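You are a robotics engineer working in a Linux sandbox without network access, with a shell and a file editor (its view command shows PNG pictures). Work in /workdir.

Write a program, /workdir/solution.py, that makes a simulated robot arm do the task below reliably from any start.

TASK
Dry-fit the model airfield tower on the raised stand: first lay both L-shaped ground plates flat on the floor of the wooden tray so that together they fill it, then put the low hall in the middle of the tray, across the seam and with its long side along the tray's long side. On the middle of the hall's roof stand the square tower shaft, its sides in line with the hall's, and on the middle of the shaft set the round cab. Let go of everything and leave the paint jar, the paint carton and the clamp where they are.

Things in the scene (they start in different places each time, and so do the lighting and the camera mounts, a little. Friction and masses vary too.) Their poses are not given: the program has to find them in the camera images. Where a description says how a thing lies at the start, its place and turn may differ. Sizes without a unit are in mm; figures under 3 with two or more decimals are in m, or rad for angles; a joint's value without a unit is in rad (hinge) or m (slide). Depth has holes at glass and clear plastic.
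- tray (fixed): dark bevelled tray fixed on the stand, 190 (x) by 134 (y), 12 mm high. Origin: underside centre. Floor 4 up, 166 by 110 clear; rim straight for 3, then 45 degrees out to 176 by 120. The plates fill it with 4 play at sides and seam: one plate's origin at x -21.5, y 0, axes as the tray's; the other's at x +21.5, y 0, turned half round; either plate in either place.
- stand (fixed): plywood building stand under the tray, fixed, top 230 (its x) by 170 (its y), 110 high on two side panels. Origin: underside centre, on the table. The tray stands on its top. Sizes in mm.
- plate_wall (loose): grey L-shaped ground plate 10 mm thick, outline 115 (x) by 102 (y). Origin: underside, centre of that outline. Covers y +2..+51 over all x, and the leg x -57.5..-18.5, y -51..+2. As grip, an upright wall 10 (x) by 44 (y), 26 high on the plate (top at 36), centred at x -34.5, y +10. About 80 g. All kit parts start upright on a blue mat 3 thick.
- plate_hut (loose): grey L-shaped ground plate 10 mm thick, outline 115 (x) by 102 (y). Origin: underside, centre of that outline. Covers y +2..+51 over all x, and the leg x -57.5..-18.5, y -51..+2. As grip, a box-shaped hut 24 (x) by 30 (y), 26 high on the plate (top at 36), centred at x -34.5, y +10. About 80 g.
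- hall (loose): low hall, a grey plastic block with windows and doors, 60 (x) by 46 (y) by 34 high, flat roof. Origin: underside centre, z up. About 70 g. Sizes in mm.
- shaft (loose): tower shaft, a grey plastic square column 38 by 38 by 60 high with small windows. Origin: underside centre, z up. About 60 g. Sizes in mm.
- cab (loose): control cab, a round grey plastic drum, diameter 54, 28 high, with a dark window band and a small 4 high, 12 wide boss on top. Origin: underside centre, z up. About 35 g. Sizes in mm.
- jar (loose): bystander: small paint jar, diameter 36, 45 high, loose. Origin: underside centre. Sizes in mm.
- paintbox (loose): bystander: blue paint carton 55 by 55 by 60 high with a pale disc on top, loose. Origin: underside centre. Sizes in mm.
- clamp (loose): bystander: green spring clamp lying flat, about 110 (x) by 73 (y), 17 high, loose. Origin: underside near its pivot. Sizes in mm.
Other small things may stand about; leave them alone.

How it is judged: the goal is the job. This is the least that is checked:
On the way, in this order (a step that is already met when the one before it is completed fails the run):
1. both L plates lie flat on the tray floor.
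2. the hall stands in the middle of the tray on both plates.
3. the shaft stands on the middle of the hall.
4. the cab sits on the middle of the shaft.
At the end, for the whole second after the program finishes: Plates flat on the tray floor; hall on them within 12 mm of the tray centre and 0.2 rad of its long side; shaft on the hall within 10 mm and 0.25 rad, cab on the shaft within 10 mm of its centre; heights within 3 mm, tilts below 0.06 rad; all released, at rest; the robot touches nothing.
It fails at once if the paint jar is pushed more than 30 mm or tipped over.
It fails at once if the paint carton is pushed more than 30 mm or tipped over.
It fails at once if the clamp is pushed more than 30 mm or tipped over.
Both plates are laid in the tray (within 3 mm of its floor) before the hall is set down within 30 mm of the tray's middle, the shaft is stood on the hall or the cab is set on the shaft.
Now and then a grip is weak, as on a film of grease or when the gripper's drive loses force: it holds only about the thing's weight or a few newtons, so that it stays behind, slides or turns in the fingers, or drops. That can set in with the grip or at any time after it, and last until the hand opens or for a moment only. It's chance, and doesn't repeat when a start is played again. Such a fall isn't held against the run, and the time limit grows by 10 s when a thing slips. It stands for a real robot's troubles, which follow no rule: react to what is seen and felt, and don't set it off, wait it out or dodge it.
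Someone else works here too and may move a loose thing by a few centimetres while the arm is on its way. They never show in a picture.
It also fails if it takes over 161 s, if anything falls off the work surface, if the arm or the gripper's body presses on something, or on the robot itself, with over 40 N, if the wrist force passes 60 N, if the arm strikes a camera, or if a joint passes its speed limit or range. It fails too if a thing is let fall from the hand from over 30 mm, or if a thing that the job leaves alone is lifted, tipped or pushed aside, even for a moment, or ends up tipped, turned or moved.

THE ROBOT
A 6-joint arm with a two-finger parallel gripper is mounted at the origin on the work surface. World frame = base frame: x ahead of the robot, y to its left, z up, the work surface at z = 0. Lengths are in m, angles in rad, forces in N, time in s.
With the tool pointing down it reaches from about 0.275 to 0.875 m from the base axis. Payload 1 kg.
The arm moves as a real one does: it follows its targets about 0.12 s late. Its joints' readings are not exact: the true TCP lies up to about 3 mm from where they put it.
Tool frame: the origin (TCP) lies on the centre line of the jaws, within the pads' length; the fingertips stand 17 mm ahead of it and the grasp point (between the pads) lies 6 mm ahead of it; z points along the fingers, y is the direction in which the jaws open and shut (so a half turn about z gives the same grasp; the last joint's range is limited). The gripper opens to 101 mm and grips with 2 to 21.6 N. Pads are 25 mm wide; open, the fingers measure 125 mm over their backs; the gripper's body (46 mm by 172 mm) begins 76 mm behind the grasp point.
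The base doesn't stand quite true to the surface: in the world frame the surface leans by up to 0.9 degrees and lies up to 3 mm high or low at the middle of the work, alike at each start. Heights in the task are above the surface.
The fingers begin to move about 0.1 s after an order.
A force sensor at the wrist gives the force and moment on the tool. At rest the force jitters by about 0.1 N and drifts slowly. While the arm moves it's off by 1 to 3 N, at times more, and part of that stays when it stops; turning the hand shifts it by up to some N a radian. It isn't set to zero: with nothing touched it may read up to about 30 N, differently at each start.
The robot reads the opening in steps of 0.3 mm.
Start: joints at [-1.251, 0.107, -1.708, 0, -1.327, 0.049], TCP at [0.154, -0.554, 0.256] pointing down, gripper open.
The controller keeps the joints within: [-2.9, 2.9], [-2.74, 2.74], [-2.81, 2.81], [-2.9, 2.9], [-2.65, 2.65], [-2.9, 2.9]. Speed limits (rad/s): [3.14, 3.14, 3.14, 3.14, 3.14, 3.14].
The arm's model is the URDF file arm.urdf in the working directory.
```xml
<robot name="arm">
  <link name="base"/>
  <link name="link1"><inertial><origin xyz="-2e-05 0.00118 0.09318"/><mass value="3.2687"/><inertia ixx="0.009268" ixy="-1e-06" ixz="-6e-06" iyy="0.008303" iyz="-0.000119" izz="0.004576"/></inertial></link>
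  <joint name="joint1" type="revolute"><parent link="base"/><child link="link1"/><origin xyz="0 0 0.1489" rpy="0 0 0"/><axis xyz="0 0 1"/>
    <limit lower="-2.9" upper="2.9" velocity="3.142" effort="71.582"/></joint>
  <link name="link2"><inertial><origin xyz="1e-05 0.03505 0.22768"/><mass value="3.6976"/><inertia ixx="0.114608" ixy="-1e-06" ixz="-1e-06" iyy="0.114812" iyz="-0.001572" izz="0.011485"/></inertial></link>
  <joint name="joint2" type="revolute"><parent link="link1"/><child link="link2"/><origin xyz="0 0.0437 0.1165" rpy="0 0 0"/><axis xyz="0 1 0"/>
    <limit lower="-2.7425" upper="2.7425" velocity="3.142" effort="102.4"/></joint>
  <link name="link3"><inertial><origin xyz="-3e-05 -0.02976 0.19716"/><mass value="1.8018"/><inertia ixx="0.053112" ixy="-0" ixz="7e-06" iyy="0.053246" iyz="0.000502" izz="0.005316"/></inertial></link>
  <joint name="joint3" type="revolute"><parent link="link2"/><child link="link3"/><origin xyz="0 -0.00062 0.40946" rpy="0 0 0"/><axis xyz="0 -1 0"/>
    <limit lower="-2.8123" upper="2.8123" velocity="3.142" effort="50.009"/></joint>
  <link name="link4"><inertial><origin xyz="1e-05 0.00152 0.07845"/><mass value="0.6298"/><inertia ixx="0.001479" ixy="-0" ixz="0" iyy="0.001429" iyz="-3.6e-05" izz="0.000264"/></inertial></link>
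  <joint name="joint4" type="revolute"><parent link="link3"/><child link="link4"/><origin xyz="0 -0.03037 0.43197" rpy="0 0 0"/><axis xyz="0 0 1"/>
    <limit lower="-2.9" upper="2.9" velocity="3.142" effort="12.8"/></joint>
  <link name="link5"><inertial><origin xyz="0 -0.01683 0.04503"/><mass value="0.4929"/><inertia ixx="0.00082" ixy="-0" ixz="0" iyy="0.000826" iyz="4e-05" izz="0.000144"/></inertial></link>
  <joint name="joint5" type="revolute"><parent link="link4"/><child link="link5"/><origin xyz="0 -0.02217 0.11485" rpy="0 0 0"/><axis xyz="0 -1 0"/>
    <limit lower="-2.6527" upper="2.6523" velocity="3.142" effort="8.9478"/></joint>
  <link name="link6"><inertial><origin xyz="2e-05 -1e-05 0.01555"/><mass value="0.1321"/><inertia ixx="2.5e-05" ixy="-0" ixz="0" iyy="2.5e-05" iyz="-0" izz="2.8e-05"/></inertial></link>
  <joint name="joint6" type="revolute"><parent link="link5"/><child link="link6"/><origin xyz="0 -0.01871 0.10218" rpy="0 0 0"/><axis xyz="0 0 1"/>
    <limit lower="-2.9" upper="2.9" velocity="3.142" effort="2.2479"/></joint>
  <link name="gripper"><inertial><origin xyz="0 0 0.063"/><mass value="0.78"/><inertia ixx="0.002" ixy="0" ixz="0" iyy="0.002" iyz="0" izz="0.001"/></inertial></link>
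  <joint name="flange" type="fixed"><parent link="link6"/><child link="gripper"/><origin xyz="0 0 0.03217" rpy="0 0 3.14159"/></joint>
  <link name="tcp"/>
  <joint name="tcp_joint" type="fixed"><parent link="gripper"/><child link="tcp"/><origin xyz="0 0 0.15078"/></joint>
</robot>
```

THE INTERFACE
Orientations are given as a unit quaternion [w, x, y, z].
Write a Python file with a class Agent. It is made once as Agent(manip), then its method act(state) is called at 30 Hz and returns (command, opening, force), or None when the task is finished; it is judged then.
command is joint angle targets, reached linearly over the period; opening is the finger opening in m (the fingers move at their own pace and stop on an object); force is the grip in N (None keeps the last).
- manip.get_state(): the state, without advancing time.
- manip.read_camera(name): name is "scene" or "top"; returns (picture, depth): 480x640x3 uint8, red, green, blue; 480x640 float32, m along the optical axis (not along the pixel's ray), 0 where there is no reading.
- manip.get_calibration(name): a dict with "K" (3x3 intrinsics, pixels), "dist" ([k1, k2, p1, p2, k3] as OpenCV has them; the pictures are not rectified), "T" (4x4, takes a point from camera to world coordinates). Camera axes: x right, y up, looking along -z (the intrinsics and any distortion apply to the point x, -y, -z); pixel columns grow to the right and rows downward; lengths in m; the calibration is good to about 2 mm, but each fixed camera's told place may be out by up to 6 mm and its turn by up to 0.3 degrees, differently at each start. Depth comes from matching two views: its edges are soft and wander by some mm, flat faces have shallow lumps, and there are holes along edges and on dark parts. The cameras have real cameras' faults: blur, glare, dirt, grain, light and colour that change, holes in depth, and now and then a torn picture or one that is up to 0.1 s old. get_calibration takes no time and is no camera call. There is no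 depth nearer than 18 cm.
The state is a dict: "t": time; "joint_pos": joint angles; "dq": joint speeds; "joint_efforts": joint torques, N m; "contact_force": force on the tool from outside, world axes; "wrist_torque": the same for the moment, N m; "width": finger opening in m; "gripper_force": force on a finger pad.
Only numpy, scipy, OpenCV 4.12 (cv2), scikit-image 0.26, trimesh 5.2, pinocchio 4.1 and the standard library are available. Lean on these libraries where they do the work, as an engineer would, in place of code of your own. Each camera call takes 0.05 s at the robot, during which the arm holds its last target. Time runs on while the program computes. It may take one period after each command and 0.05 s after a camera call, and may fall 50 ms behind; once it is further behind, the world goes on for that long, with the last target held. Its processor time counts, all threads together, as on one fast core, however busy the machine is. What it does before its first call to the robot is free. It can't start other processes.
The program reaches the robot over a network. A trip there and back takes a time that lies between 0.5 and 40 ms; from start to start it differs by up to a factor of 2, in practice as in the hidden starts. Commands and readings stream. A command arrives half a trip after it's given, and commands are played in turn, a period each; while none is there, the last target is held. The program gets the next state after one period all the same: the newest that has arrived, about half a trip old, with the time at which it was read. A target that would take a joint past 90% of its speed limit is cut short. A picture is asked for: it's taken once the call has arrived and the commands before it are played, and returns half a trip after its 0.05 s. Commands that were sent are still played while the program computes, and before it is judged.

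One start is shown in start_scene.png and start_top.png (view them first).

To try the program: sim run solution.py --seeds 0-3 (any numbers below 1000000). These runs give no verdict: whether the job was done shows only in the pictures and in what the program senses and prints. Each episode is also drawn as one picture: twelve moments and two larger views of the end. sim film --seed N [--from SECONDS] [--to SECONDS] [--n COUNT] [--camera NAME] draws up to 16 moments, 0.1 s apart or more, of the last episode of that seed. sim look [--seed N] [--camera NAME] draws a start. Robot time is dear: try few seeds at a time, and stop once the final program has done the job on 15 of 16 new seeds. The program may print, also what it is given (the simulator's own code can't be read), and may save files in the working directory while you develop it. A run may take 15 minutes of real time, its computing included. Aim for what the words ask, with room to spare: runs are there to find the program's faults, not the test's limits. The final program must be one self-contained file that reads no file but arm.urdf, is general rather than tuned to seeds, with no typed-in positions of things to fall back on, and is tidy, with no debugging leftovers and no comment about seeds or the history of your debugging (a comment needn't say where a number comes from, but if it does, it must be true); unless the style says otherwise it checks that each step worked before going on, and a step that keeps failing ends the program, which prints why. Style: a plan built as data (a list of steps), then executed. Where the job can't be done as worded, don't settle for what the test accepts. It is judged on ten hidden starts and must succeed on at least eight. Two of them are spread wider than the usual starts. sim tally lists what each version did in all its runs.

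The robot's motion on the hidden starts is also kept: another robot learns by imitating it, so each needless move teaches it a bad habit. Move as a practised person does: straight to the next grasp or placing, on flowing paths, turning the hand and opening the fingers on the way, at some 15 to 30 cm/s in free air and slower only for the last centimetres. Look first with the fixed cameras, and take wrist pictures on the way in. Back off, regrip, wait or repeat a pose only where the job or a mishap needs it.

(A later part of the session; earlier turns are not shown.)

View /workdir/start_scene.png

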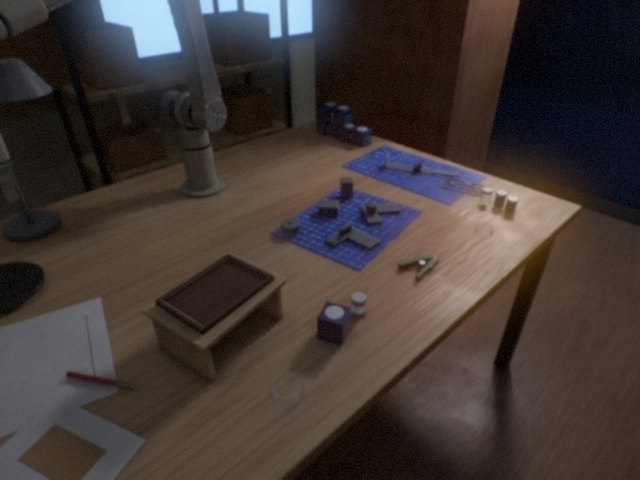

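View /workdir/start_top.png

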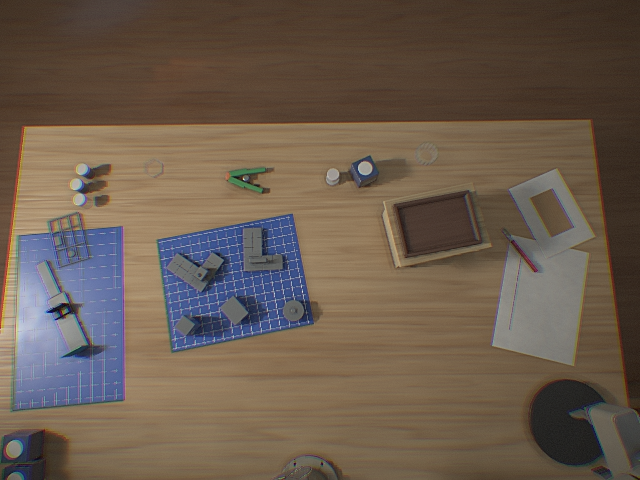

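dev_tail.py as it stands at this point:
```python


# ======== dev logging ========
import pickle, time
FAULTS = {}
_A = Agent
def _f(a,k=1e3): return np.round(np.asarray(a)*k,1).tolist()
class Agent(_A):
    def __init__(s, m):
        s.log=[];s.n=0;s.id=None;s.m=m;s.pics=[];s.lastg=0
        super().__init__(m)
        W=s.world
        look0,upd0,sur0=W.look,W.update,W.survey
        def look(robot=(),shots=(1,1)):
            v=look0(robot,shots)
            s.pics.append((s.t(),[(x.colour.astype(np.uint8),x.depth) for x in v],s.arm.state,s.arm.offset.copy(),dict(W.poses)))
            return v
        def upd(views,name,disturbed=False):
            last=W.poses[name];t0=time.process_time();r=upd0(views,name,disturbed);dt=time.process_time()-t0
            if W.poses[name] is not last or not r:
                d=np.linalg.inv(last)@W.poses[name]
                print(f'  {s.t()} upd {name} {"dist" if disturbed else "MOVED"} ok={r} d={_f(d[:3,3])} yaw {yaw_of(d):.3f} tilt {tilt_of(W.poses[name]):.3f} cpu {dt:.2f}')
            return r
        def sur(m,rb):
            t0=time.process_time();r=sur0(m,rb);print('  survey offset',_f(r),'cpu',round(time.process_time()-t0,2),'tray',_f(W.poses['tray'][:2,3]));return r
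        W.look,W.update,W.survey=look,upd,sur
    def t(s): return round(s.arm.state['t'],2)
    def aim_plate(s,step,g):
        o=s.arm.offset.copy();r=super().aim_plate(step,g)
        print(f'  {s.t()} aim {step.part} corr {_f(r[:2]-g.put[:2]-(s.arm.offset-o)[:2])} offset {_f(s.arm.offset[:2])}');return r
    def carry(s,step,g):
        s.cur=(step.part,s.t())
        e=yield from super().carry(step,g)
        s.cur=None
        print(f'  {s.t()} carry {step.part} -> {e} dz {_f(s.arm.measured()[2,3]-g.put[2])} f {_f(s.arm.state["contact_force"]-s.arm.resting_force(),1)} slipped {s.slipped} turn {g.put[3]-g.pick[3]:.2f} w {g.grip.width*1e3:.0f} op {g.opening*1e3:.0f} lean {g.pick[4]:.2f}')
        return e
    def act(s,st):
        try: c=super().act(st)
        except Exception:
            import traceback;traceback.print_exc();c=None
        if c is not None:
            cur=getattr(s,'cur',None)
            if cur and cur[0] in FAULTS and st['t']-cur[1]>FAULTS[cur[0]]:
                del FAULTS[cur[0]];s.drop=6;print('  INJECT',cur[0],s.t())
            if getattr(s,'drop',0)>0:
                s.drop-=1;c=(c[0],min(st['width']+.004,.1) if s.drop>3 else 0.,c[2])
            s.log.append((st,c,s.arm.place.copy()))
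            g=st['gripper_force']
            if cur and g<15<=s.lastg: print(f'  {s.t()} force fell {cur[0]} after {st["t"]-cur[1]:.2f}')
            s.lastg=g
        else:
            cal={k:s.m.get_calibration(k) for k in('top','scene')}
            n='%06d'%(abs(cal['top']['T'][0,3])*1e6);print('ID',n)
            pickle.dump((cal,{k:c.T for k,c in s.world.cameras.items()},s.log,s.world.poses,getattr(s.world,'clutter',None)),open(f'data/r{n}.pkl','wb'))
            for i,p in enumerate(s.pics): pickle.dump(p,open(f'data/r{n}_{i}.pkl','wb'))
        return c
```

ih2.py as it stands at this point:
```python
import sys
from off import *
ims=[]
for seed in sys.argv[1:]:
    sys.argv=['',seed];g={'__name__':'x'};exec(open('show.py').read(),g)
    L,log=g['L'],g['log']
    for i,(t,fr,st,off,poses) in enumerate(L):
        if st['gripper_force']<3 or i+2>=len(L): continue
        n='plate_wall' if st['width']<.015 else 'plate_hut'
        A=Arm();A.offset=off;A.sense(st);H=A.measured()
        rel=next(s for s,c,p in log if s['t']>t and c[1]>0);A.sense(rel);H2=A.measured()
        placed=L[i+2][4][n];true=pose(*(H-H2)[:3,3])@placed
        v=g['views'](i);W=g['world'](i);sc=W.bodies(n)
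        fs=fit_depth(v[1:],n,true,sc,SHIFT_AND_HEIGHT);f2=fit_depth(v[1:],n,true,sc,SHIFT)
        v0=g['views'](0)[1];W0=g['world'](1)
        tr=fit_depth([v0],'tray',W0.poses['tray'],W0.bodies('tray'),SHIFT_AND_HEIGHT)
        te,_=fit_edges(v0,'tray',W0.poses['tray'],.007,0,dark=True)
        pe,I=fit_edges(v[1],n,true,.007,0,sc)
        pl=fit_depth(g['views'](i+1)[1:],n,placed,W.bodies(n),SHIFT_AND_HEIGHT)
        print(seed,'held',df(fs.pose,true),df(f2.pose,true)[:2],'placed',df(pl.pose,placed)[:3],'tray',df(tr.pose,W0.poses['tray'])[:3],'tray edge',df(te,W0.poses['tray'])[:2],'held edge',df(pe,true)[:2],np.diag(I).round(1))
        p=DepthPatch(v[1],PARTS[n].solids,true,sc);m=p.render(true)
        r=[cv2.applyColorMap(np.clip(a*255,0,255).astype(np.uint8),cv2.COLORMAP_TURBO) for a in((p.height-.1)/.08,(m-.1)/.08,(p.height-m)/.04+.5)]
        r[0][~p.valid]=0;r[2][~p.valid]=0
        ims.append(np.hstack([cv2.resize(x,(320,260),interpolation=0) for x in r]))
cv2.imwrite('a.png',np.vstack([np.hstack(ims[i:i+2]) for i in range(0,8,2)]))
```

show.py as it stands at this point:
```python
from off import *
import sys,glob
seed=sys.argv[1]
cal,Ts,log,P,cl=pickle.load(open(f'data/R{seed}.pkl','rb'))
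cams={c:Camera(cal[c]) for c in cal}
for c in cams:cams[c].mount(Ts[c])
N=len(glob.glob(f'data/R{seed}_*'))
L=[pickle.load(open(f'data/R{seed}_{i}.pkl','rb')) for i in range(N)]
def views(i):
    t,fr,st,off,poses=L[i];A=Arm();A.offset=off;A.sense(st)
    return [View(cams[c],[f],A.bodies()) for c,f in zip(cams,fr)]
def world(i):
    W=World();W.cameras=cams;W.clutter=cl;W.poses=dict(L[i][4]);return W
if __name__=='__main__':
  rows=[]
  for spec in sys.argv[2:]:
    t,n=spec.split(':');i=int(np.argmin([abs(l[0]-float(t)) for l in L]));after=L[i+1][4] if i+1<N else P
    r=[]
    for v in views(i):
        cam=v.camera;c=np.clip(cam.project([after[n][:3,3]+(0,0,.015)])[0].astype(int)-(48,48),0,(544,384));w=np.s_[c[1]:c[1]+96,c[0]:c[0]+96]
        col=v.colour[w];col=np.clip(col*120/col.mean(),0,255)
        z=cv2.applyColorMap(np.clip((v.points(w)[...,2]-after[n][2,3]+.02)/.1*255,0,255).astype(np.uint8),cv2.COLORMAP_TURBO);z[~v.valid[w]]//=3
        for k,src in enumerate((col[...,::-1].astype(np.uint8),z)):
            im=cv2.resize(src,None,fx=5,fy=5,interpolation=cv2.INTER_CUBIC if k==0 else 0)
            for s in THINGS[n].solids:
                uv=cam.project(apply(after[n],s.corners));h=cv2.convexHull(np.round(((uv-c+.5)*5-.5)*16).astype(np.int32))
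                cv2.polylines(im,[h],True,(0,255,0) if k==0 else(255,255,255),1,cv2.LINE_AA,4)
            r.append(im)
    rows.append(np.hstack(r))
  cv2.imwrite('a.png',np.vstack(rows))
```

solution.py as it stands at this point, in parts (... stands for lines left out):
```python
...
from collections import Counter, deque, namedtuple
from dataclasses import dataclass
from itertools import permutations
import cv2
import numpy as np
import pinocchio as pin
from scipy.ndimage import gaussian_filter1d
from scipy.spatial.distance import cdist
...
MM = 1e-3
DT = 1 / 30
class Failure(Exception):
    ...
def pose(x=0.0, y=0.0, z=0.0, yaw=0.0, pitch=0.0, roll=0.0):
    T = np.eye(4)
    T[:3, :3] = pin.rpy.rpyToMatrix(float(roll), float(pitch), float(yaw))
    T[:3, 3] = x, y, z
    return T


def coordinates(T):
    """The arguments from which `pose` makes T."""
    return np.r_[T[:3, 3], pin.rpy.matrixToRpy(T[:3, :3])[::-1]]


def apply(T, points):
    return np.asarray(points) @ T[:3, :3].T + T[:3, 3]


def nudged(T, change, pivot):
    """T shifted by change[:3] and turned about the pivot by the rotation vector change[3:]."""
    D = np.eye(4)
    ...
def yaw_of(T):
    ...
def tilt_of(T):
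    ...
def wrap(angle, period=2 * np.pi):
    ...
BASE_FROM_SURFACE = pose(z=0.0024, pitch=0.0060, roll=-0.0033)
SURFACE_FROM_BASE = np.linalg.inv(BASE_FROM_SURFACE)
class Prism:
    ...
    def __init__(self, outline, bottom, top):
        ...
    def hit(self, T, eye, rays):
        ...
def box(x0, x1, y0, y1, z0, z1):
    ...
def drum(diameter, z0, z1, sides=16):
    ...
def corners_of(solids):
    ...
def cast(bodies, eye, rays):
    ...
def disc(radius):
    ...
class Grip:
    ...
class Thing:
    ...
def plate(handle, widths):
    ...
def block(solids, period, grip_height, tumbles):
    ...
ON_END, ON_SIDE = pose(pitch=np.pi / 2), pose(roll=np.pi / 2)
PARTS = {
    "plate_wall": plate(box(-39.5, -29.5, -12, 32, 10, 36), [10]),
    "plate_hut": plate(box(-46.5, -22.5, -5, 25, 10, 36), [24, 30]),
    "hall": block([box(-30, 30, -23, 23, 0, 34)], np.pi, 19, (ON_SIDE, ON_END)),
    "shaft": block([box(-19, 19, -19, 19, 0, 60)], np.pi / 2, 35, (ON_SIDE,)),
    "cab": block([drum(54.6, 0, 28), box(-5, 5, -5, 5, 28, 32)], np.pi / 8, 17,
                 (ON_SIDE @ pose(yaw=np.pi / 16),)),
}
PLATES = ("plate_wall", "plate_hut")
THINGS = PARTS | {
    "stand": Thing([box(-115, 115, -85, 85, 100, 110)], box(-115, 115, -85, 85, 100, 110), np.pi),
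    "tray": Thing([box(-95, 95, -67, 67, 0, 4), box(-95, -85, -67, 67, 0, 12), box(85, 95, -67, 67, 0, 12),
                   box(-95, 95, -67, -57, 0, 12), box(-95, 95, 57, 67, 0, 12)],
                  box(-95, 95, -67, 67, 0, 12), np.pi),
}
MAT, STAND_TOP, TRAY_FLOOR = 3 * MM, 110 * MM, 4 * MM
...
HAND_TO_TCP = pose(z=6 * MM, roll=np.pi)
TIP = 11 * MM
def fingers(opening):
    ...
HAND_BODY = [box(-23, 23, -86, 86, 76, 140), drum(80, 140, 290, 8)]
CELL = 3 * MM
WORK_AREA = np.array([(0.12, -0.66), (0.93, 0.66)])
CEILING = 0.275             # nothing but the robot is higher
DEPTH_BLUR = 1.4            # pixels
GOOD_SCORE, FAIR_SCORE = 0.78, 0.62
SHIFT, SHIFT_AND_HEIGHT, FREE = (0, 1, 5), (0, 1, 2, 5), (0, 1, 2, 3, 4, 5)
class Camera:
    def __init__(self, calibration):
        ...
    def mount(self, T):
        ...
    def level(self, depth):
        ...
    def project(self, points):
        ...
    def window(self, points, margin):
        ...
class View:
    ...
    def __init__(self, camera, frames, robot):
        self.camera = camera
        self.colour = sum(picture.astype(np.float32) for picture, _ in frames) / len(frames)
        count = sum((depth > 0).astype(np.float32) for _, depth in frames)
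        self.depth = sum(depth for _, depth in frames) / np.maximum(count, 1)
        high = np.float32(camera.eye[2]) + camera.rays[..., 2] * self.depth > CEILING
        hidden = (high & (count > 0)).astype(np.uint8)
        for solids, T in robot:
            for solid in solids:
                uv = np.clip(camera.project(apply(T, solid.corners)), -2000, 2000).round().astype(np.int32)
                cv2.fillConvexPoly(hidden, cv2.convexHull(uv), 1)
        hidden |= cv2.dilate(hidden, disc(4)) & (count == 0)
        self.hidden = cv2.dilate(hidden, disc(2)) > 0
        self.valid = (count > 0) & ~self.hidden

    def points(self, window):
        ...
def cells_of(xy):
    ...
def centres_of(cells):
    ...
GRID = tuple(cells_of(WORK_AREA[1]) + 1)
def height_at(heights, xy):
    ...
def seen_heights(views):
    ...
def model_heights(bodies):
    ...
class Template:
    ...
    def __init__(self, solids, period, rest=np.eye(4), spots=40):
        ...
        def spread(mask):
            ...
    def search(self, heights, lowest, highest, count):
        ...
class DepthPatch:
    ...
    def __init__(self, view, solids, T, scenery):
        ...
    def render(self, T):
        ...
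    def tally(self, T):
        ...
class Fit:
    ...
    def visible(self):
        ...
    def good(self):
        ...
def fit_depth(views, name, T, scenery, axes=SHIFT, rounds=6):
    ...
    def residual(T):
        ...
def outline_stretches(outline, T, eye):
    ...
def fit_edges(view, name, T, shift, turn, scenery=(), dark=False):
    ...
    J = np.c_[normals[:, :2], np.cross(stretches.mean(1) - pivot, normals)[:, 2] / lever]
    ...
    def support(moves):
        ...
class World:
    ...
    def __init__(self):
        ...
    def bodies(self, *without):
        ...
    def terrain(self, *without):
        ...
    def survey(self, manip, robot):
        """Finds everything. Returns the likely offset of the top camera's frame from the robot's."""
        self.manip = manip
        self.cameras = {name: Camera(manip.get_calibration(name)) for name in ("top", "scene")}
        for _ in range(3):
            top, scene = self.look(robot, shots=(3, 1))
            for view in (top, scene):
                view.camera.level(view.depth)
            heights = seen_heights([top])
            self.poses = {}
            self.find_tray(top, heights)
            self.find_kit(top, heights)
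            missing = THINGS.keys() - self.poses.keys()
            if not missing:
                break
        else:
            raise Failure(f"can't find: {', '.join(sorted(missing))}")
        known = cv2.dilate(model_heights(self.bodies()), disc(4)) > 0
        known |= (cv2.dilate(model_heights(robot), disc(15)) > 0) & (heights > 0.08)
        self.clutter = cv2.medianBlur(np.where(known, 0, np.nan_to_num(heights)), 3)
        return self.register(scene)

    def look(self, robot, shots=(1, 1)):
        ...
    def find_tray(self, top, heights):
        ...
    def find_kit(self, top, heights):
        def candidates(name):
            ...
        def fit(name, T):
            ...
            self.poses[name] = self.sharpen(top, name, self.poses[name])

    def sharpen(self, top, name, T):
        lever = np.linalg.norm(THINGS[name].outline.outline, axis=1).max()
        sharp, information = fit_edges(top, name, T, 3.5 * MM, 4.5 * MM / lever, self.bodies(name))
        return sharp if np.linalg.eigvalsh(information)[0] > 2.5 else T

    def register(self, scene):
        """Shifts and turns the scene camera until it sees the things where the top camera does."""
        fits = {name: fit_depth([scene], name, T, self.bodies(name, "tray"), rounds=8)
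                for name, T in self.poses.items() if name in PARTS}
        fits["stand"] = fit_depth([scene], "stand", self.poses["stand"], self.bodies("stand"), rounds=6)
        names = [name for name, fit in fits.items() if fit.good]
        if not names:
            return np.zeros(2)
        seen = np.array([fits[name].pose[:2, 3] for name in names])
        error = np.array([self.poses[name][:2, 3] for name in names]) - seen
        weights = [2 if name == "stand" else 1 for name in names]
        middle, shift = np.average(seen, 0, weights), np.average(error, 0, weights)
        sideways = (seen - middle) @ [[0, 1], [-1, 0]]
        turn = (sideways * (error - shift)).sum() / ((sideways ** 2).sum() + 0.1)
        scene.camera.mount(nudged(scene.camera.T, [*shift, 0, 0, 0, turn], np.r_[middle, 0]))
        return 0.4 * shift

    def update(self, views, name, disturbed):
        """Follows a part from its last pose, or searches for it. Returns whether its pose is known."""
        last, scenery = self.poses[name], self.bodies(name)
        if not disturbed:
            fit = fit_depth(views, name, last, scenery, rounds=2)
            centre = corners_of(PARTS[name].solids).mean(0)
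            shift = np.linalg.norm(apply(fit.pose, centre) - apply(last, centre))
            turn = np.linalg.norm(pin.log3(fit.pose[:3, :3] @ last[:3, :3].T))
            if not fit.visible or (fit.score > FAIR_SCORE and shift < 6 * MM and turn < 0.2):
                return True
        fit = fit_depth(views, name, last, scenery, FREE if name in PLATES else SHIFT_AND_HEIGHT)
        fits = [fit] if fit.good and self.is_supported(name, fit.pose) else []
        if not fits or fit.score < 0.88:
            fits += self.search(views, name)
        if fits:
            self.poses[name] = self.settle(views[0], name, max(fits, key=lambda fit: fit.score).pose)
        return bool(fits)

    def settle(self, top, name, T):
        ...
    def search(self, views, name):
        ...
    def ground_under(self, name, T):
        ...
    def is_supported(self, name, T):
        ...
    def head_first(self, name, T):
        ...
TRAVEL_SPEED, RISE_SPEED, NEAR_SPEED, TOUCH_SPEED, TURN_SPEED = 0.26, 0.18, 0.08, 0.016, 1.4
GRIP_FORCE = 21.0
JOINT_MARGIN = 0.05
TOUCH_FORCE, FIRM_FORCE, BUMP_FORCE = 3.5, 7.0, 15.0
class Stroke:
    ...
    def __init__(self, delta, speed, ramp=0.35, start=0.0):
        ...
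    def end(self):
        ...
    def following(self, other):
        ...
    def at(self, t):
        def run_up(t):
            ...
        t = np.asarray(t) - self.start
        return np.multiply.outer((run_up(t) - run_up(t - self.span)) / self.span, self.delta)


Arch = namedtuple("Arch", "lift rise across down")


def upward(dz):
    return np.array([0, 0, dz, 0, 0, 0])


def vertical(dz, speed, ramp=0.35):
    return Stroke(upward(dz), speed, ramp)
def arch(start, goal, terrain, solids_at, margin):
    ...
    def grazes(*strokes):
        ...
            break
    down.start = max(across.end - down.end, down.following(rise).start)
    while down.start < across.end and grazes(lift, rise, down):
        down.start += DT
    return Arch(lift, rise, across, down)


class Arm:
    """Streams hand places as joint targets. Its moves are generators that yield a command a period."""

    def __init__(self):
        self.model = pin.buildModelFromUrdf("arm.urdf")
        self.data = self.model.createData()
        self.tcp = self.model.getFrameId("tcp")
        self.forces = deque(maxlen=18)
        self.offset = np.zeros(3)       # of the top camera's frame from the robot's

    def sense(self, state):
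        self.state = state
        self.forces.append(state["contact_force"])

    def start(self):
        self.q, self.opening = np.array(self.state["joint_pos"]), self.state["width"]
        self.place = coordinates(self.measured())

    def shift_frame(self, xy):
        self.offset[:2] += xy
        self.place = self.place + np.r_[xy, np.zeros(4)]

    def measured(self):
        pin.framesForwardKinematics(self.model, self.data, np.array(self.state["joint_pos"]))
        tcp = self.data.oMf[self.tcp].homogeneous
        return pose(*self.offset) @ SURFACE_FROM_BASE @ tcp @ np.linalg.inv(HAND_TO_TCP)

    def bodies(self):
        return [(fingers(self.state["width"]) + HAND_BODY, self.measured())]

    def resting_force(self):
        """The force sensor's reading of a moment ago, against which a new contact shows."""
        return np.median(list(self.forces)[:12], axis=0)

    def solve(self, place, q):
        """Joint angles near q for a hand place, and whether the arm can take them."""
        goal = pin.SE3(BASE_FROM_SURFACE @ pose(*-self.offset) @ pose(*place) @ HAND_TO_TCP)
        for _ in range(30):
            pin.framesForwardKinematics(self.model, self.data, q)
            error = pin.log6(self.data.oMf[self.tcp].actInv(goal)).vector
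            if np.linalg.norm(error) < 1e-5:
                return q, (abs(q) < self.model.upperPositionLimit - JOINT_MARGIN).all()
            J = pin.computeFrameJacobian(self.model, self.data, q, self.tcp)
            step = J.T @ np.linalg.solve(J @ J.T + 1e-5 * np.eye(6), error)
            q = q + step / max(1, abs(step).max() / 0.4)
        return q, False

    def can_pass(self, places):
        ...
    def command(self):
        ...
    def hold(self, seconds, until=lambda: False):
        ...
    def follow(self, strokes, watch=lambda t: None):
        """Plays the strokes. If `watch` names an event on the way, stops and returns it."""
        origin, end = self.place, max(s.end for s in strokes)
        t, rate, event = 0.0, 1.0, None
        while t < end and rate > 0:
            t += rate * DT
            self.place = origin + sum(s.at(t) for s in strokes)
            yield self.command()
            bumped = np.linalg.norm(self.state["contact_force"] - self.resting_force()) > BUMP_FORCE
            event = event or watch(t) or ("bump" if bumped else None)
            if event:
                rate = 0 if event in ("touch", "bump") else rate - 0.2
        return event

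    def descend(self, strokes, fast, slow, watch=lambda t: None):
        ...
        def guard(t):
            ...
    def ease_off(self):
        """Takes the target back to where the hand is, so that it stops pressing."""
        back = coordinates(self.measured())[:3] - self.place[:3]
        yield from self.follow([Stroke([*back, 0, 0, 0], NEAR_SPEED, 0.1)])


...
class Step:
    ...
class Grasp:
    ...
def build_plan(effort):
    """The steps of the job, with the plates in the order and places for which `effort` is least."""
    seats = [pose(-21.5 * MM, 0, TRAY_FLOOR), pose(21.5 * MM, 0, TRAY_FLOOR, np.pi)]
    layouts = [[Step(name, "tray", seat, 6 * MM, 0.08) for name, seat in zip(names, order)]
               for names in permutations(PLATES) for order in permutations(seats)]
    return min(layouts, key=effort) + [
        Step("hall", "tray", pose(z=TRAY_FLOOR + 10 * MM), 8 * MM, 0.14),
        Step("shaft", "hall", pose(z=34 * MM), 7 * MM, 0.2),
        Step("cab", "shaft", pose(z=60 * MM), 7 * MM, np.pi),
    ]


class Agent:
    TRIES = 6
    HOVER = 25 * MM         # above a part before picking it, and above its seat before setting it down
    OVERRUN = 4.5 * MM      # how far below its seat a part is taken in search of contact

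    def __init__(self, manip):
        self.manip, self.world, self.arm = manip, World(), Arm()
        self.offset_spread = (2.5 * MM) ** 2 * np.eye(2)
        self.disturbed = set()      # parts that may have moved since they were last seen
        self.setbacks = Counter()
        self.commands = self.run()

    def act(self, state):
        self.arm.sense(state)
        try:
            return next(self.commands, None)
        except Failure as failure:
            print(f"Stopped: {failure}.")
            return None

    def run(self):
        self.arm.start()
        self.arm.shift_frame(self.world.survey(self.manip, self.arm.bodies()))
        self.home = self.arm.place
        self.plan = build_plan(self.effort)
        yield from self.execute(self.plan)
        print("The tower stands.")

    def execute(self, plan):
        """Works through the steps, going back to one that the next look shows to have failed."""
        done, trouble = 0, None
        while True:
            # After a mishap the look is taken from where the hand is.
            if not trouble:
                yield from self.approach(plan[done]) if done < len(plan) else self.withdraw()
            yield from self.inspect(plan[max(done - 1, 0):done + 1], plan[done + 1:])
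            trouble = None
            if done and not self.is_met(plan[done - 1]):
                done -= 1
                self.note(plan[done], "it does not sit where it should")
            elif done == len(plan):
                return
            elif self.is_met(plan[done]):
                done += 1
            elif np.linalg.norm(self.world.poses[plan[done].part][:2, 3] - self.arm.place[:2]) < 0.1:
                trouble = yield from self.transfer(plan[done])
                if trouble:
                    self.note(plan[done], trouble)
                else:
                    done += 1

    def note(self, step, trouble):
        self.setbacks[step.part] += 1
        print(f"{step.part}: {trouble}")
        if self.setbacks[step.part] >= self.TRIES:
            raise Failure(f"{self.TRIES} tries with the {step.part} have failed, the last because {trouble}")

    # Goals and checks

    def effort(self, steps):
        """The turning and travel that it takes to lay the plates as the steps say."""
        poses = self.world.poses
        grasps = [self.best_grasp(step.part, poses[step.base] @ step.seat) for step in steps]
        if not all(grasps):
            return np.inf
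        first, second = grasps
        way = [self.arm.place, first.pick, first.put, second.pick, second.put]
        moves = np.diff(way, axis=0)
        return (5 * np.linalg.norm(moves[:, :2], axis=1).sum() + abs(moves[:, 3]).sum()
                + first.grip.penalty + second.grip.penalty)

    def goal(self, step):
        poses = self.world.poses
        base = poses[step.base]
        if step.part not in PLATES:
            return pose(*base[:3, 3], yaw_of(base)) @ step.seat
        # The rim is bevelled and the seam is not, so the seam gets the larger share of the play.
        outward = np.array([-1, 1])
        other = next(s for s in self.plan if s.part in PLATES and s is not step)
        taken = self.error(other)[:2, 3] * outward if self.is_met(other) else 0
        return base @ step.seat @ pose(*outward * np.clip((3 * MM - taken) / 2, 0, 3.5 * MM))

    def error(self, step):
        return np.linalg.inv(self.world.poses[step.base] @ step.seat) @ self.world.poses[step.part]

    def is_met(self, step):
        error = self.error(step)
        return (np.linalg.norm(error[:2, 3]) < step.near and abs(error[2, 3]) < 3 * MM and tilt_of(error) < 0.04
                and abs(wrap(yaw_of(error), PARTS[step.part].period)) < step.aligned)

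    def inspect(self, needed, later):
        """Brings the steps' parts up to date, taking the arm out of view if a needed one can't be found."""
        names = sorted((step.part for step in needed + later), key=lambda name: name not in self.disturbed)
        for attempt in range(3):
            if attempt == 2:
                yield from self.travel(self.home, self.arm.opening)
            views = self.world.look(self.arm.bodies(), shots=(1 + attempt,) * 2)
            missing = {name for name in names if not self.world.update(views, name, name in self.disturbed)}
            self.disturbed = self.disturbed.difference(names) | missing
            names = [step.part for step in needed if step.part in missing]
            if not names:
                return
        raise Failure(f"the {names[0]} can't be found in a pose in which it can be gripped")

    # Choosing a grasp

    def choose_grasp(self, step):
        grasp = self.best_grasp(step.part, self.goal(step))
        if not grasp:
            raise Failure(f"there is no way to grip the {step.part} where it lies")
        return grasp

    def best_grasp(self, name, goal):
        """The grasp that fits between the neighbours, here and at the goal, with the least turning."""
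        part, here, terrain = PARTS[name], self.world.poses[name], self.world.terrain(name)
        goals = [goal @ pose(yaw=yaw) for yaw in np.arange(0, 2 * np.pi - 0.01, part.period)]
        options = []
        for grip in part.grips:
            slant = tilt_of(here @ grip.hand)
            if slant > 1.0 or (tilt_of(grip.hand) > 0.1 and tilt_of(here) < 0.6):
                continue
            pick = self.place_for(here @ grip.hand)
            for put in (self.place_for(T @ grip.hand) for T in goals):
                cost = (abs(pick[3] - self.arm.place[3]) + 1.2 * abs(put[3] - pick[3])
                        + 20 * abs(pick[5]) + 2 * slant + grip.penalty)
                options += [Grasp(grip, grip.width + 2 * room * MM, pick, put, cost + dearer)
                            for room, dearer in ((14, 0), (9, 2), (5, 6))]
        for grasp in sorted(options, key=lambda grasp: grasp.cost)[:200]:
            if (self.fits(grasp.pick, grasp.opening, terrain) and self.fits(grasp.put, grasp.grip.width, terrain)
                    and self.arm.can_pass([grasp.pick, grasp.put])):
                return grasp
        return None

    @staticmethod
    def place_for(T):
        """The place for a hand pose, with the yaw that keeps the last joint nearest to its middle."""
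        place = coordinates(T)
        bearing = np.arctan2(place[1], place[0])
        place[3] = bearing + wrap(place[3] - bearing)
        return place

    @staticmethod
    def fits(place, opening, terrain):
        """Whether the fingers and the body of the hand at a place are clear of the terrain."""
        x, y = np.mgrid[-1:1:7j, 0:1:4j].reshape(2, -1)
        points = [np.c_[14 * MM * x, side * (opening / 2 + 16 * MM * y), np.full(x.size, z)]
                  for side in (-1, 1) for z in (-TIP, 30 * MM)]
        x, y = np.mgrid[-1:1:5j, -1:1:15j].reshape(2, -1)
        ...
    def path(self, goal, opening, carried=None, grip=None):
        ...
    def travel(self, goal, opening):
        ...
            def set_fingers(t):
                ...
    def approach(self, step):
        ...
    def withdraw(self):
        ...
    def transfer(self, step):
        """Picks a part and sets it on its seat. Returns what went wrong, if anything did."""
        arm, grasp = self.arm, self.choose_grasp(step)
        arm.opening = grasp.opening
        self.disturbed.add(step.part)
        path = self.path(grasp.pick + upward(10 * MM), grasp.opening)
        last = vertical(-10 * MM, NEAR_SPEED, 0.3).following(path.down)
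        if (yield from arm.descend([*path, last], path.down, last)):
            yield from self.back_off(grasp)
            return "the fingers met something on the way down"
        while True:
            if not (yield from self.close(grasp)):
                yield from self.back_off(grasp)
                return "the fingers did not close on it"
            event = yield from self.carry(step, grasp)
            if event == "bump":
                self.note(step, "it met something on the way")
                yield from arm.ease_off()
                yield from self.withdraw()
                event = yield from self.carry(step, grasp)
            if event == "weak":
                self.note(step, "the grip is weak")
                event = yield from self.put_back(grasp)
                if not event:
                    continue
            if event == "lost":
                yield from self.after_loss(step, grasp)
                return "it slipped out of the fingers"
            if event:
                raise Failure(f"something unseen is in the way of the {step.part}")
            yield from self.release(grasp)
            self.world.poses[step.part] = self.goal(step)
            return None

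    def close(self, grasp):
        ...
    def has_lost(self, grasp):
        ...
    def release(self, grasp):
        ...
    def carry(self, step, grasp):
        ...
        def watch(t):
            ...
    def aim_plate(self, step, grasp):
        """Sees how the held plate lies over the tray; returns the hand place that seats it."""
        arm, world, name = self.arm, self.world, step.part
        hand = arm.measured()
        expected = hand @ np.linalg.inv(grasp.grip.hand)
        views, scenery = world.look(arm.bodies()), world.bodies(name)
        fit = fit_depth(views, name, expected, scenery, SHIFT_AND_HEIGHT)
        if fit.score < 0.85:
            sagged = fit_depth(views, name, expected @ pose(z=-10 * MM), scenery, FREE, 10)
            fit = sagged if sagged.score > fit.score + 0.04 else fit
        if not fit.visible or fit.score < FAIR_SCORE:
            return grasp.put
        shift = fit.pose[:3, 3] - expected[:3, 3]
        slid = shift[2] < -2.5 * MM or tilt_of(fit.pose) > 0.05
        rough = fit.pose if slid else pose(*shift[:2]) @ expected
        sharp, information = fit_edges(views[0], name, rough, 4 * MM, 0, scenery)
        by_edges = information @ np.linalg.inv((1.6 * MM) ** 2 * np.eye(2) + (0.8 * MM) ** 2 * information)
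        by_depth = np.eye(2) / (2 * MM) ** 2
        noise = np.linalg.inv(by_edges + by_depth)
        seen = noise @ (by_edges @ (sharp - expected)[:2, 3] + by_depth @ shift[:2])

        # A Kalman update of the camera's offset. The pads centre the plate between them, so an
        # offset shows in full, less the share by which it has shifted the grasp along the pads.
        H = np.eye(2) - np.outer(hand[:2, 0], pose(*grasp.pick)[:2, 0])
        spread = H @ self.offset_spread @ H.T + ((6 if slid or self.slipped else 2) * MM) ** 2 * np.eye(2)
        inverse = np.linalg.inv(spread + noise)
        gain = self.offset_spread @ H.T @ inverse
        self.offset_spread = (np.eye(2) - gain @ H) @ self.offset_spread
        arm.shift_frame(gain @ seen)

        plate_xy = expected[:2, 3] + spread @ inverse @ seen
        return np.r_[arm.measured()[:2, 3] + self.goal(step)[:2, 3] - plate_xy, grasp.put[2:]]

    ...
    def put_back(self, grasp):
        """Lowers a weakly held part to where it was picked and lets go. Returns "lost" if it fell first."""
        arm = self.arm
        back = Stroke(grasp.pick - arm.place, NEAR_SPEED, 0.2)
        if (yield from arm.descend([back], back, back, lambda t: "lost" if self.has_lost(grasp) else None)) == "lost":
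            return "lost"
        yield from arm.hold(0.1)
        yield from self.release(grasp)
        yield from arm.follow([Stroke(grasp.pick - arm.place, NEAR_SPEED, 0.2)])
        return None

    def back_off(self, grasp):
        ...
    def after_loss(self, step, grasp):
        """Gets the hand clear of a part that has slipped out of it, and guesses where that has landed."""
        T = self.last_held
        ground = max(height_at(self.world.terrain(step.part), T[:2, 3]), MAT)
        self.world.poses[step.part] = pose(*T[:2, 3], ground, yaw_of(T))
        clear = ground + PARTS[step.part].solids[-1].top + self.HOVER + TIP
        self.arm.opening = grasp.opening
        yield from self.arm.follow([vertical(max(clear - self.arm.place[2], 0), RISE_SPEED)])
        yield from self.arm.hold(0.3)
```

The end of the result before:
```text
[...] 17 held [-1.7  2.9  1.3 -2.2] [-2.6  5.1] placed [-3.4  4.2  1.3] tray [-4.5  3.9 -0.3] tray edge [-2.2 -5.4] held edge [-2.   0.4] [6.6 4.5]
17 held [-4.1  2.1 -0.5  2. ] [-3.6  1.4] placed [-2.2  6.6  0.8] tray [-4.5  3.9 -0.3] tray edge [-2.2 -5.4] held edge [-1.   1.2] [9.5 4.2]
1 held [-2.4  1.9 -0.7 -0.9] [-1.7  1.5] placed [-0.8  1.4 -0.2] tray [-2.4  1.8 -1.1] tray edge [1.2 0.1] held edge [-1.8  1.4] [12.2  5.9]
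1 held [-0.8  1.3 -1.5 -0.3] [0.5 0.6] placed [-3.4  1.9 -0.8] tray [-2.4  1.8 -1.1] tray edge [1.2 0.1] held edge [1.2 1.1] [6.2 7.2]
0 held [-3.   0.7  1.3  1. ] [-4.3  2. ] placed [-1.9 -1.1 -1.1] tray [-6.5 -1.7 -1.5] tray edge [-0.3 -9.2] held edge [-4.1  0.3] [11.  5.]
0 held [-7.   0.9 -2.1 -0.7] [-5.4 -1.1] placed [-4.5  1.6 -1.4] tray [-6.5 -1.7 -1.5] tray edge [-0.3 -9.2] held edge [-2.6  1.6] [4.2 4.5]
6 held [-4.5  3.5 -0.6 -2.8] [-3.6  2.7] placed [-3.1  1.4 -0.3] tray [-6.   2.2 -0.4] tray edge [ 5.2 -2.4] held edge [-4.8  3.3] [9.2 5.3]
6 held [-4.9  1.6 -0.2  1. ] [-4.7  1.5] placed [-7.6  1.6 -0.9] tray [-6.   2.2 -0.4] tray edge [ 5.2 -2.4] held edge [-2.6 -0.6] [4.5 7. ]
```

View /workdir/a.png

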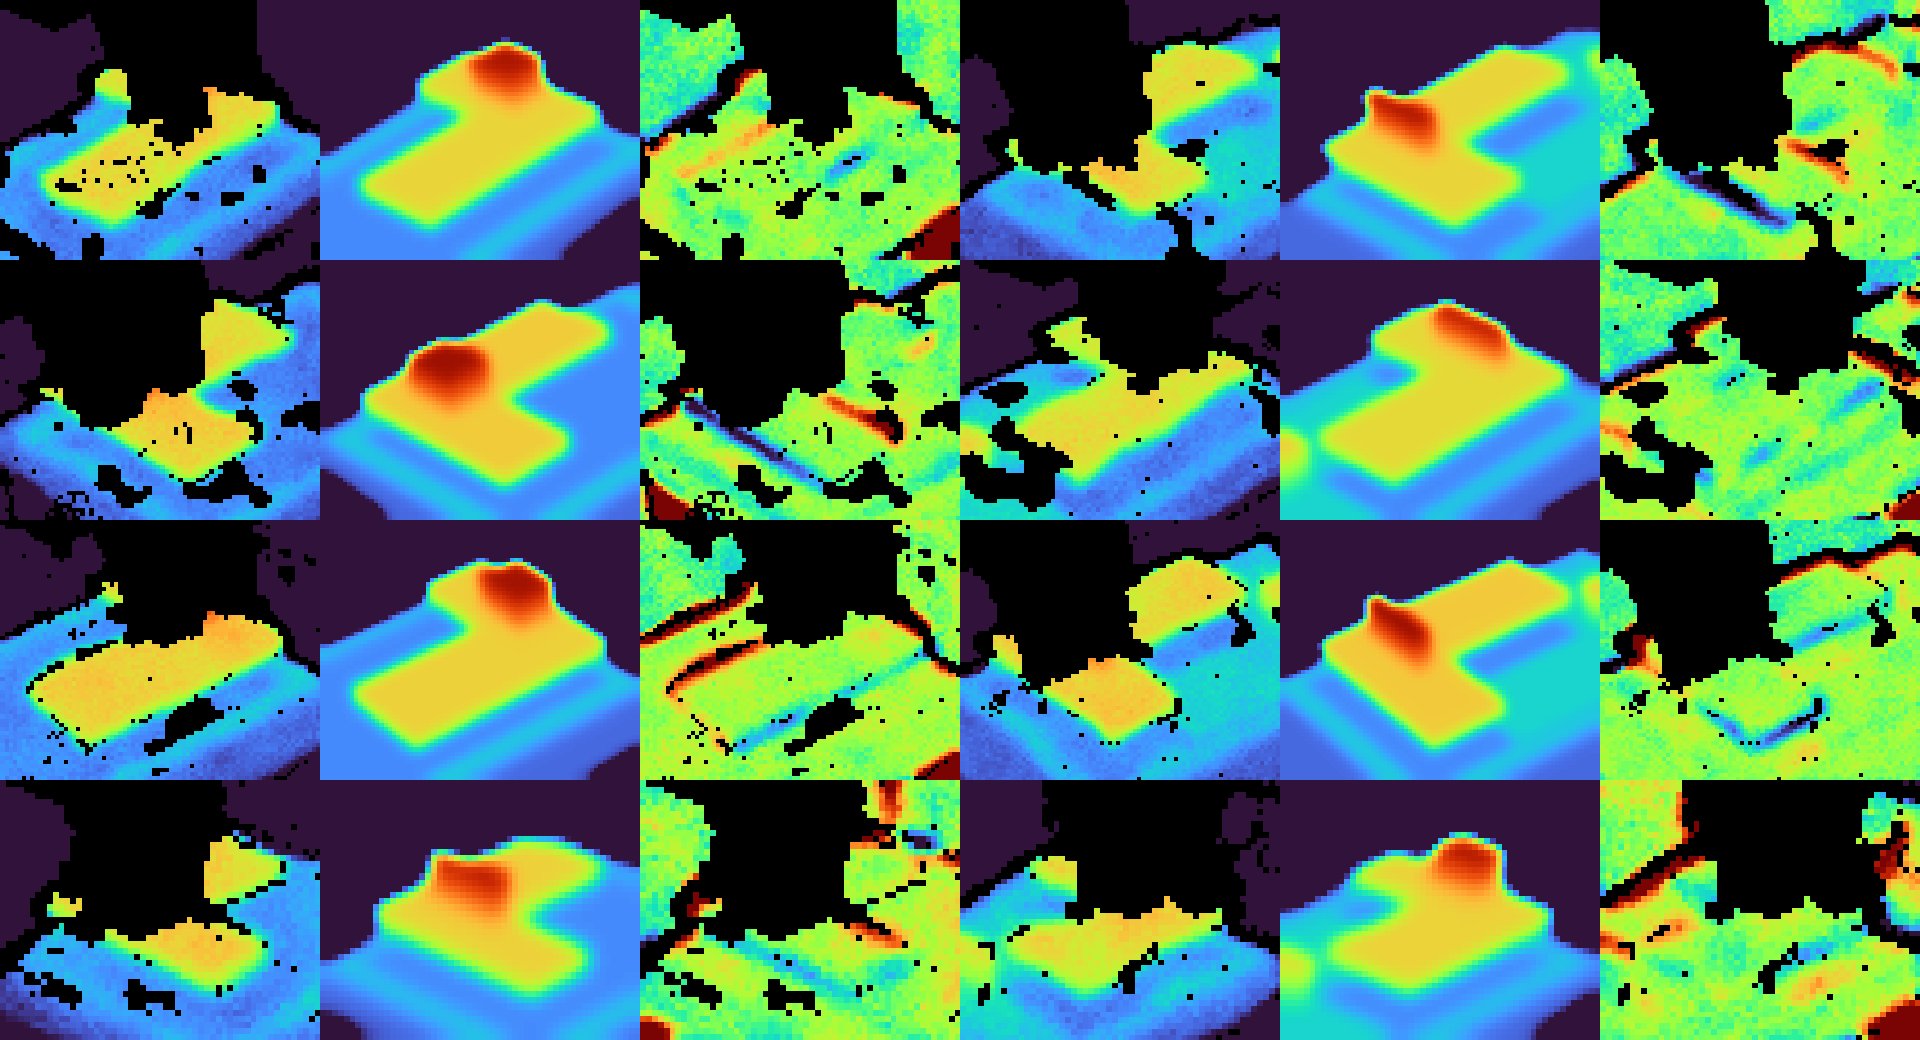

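```bash
cd /workdir; cat > ed.py <<'E'
class Ed:
    def __init__(s,f):s.f=f;s.s=open(f).read()
    def rep(s,a,b):
        assert s.s.count(a)==1,(s.s.count(a),a)
        s.s=s.s.replace(a,b)
    def between(s,a,b,new):
        i=s.s.index(a);j=s.s.index(b,i);s.s=s.s[:i]+new+s.s[j:]
    def save(s):open(s.f,'w').write(s.s)
E
python - <<'E'
from ed import Ed
e=Ed('solution.py');rep,between=e.rep,e.between
between("    def register(self","    def update(self",'''    def register(self, scene):
        """Shifts and turns the scene camera until it sees the things where the top camera does."""
        total = np.zeros(2)
        for weights in ({name: 1 for name in PLATES}, {name: 1 for name in PARTS} | {"tray": 4}):
            fits = {name: fit_depth([scene], name, self.poses[name], self.bodies(name)) for name in weights}
            names = [name for name, fit in fits.items() if fit.visible and fit.score > FAIR_SCORE]
            if not names:
                continue
            seen = np.array([fits[name].pose[:2, 3] for name in names])
            error = np.array([self.poses[name][:2, 3] for name in names]) - seen
            weight = np.array([weights[name] for name in names])
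            middle, shift = np.average(seen, 0, weight), np.average(error, 0, weight)
            sideways = (seen - middle) @ [[0, 1], [-1, 0]]
            turn = weight @ (sideways * (error - shift)).sum(1) / (weight @ (sideways ** 2).sum(1) + 0.1)
            scene.camera.mount(nudged(scene.camera.T, [*shift, 0, 0, 0, turn], np.r_[middle, 0]))
            total += shift
        return total

''')
rep("        return self.register(scene)","        # The two cameras err independently, so the truth lies between them.\n        return 0.4 * self.register(scene)")
rep("""        hidden |= cv2.dilate(hidden, disc(4)) & (count == 0)
        self.hidden = cv2.dilate(hidden, disc(2)) > 0
        self.valid = (count > 0) & ~self.hidden
""","""        self.hidden = cv2.dilate(hidden, disc(1)) > 0
        hidden |= cv2.dilate(hidden, disc(4)) & (count == 0)
        self.valid = (count > 0) & (cv2.dilate(hidden, disc(2)) == 0)
""")
rep("""            fit = fit_depth(views, name, last, scenery, rounds=2)
""","""            fit = fit_depth(views, name, last, scenery)
""")
rep("""            if not fit.visible or (fit.score > FAIR_SCORE and shift < 6 * MM and turn < 0.2):""",
"""            if not fit.visible or (fit.score > FAIR_SCORE and shift < 11 * MM and turn < 0.25):""")
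rep("class Arm:",'''class HandEye:
    """A Kalman filter on how far the top camera's frame is offset from the robot's.

    The state is the offset (x, y) at large, and what is added to it around the tray.
    """

    def __init__(self, offset=(0, 0), tray=(0, 0)):
        self.mean, self.tray = np.r_[offset, 0.0, 0.0], np.array(tray)
        self.covariance = np.diag(np.array([2.5, 2.5, 2, 2]) * MM) ** 2

    def at(self, xy):
        nearness = np.exp(-(np.linalg.norm(xy - self.tray) / 0.25) ** 4)
        return np.c_[np.eye(2), nearness * np.eye(2)]

    def offset(self, xy):
        return self.at(xy) @ self.mean

    def effect(self, pick, put):
        """How the state's error displaces a part that is carried between two hand places.

        The pads centre the part between them, so of the error at the pick only the share along
        the pads is carried over.
        """
        return self.at(put[:2]) - np.outer(pose(*put)[:2, 0], pose(*pick)[:2, 0]) @ self.at(pick[:2])

    def spread(self, pick, put):
        H = self.effect(pick, put)
        return H @ self.covariance @ H.T + (1.5 * MM) ** 2 * np.eye(2)

    def learn(self, pick, put, displacement):
        H = self.effect(pick, put)
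        gain = self.covariance @ H.T @ np.linalg.inv(self.spread(pick, put))
        self.mean = self.mean + gain @ displacement
        self.covariance = (np.eye(4) - gain @ H) @ self.covariance


class Arm:''')
rep("        self.offset = np.zeros(3)       # of the top camera's frame from the robot's","        self.hand_eye = HandEye()")
between("    def start(self):","    def bodies(self):\n        return [(fingers",'''    def start(self):
        self.q, self.opening = np.array(self.state["joint_pos"]), self.state["width"]
        self.reframe()

    def reframe(self):
        """Reads the hand place off the joint targets, as is needed when the hand-eye offset has changed."""
        self.place = place_for(self.hand_pose(self.q))

    def hand_pose(self, q):
        pin.framesForwardKinematics(self.model, self.data, np.array(q))
        T = SURFACE_FROM_BASE @ self.data.oMf[self.tcp].homogeneous @ np.linalg.inv(HAND_TO_TCP)
        return pose(*self.hand_eye.offset(T[:2, 3])) @ T

    def measured(self):
        return self.hand_pose(self.state["joint_pos"])

''')
rep("goal = pin.SE3(BASE_FROM_SURFACE @ pose(*-self.offset) @ pose(*place) @ HAND_TO_TCP)","goal = pin.SE3(BASE_FROM_SURFACE @ pose(*-self.hand_eye.offset(place[:2])) @ pose(*place) @ HAND_TO_TCP)")
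between("    @staticmethod\n    def place_for","    @staticmethod\n    def fits","")
e.s=e.s.replace("self.place_for(","place_for(")
between("def coordinates(T):","def apply(","")
rep("def upward(dz):",'''def place_for(T):
    """The place for a hand pose, with the yaw that keeps the last joint within half a turn."""
    roll, pitch, yaw = pin.rpy.matrixToRpy(T[:3, :3])
    bearing = np.arctan2(T[1, 3], T[0, 3])
    return np.r_[T[:3, 3], bearing + wrap(yaw - bearing), pitch, roll]


def upward(dz):''')
rep("coordinates(self.measured())[:3]","self.measured()[:3, 3]")
rep('rate = 0 if event in ("touch", "bump") else rate - 0.2','rate = rate - 0.2 if event == "lost" else 0')
rep("        self.offset_spread = (2.5 * MM) ** 2 * np.eye(2)\n","        self.set_down = None        # (part, grasp, pose by the arm's reckoning) until the next look\n        self.slipped = False        # whether the grip has weakened during the present carry\n        self.last_held = None       # the pose in which the part was last felt in the fingers\n")
rep("""        self.arm.shift_frame(self.world.survey(self.manip, self.arm.bodies()))
""","""        offset = self.world.survey(self.manip, self.arm.bodies())
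        self.arm.hand_eye = HandEye(offset, self.world.poses["tray"][:2, 3])
        self.arm.reframe()
""")
rep("            trouble = None\n            if done and","            self.learn_offset()\n            trouble = None\n            if done and")
rep("    # Choosing a grasp",'''    def learn_offset(self):
        """Compares where the last part is seen with where the arm reckons it has set it down."""
        if self.set_down:
            name, grasp, reckoned = self.set_down
            displacement = (self.world.poses[name] - reckoned)[:2, 3]
            if np.linalg.norm(displacement) < 10 * MM:
                self.arm.hand_eye.learn(grasp.pick, grasp.put, displacement)
                self.arm.reframe()
        self.set_down = None

    # Choosing a grasp''')
rep("""            yield from self.release(grasp)
            self.world.poses""","""            if not self.slipped:
                self.set_down = step.part, grasp, self.last_held
            yield from self.release(grasp)
            self.world.poses""")
between("\n        # A Kalman update of the camera's","    # Mishaps",'''        spread = arm.hand_eye.spread(grasp.pick, grasp.put) + (slid or self.slipped) * (6 * MM) ** 2 * np.eye(2)
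        plate_xy = expected[:2, 3] + spread @ np.linalg.solve(spread + noise, seen)
        return np.r_[hand[:2, 3] + self.goal(step)[:2, 3] - plate_xy, grasp.put[2:]]

''')
rep("""        back = Stroke(grasp.pick - arm.place, NEAR_SPEED, 0.2)
""","""        back = Stroke(grasp.pick - arm.place, NEAR_SPEED / 2, 0.3)
""")
rep("""        self.arm.opening = grasp.opening
        yield from self.arm.follow([vertical(max(clear""","""        self.arm.opening = grasp.opening
        if self.arm.state["contact_force"][2] - self.arm.resting_force()[2] > TOUCH_FORCE:
            yield from self.arm.ease_off()
        yield from self.arm.follow([vertical(max(clear""")
e.save()
e=Ed('dev_tail.py')
e.rep("s.arm.offset.copy(),dict","(s.arm.hand_eye.mean.copy(),s.arm.hand_eye.tray),dict")
e.rep("o=s.arm.offset.copy();r=","r=")
e.rep("corr {_f(r[:2]-g.put[:2]-(s.arm.offset-o)[:2])} offset {_f(s.arm.offset[:2])}","corr {_f(r[:2]-g.put[:2])} he {_f(s.arm.hand_eye.mean)}")
e.save()
for f in('show.py','ih.py','ih2.py'):
    e=Ed(f);e.s=e.s.replace("A.offset=off","setoff(A,off)");e.save()
open('off.py','a').write('''
def setoff(A,off):
    if isinstance(off,tuple):A.hand_eye.mean,A.hand_eye.tray=off
    else:A.hand_eye.mean=np.r_[off[:2],0,0];A.hand_eye.tray=np.array([9,9])
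''')
e=Ed('show.py');e.rep("def world(i):","def rereg():\n    world(1).register(views(0)[1])\ndef world(i):");e.save()
e=Ed('ih.py');e.rep("    L,log=","    g['rereg']();L,log=");e.save()
E
python ih.py 16 18 19 1 17 0 6
```

```text
16 plate_hut y-0.21 exp [0.6 3. ] top [0.8 2.7] 0 scene [-1.4 -1.1] both [-1.2 -1.3] edge [-1.6 -0.5] [0.4 1.9] placed depth-edge [-0.2  1.2] yaw -0.0
16 plate_wall y-0.32 exp [0.6 4.1] top [0.6 1.4] 170 scene [-3.7  4.2] both [-0.2  1.9] edge [-0.8  1.7] [4. 5.] placed depth-edge [0.1 1.2] yaw 0.1
18 plate_hut y-0.24 exp [-1.7  3.9] top [ 1. -1.] 14 scene [-3.   2.8] both [-2.1  1.7] edge [-1.2  0.7] [2. 4.] placed depth-edge [ 1.4 -0.3] yaw 0.3
18 plate_wall y-0.13 exp [0.9 2.4] top [-1.8 -0.8] 86 scene [-3.8  1.8] both [-2.7  0.4] edge [-1.9  0.2] [5.6 3. ] placed depth-edge [ 0.9 -0.1] yaw 0.3
Traceback (most recent call last):
  File "/workdir/ih.py", line 7, in <module>
    g['rereg']();L,log=g['L'],g['log']
    ~~~~~~~~~~^^
  File "<string>", line 13, in rereg
  File "/workdir/solution.py", line 563, in register
    fits = {name: fit_depth([scene], name, self.poses[name], self.bodies(name)) for name in weights}
                                           ~~~~~~~~~~^^^^^^
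KeyError: 'plate_wall'
```

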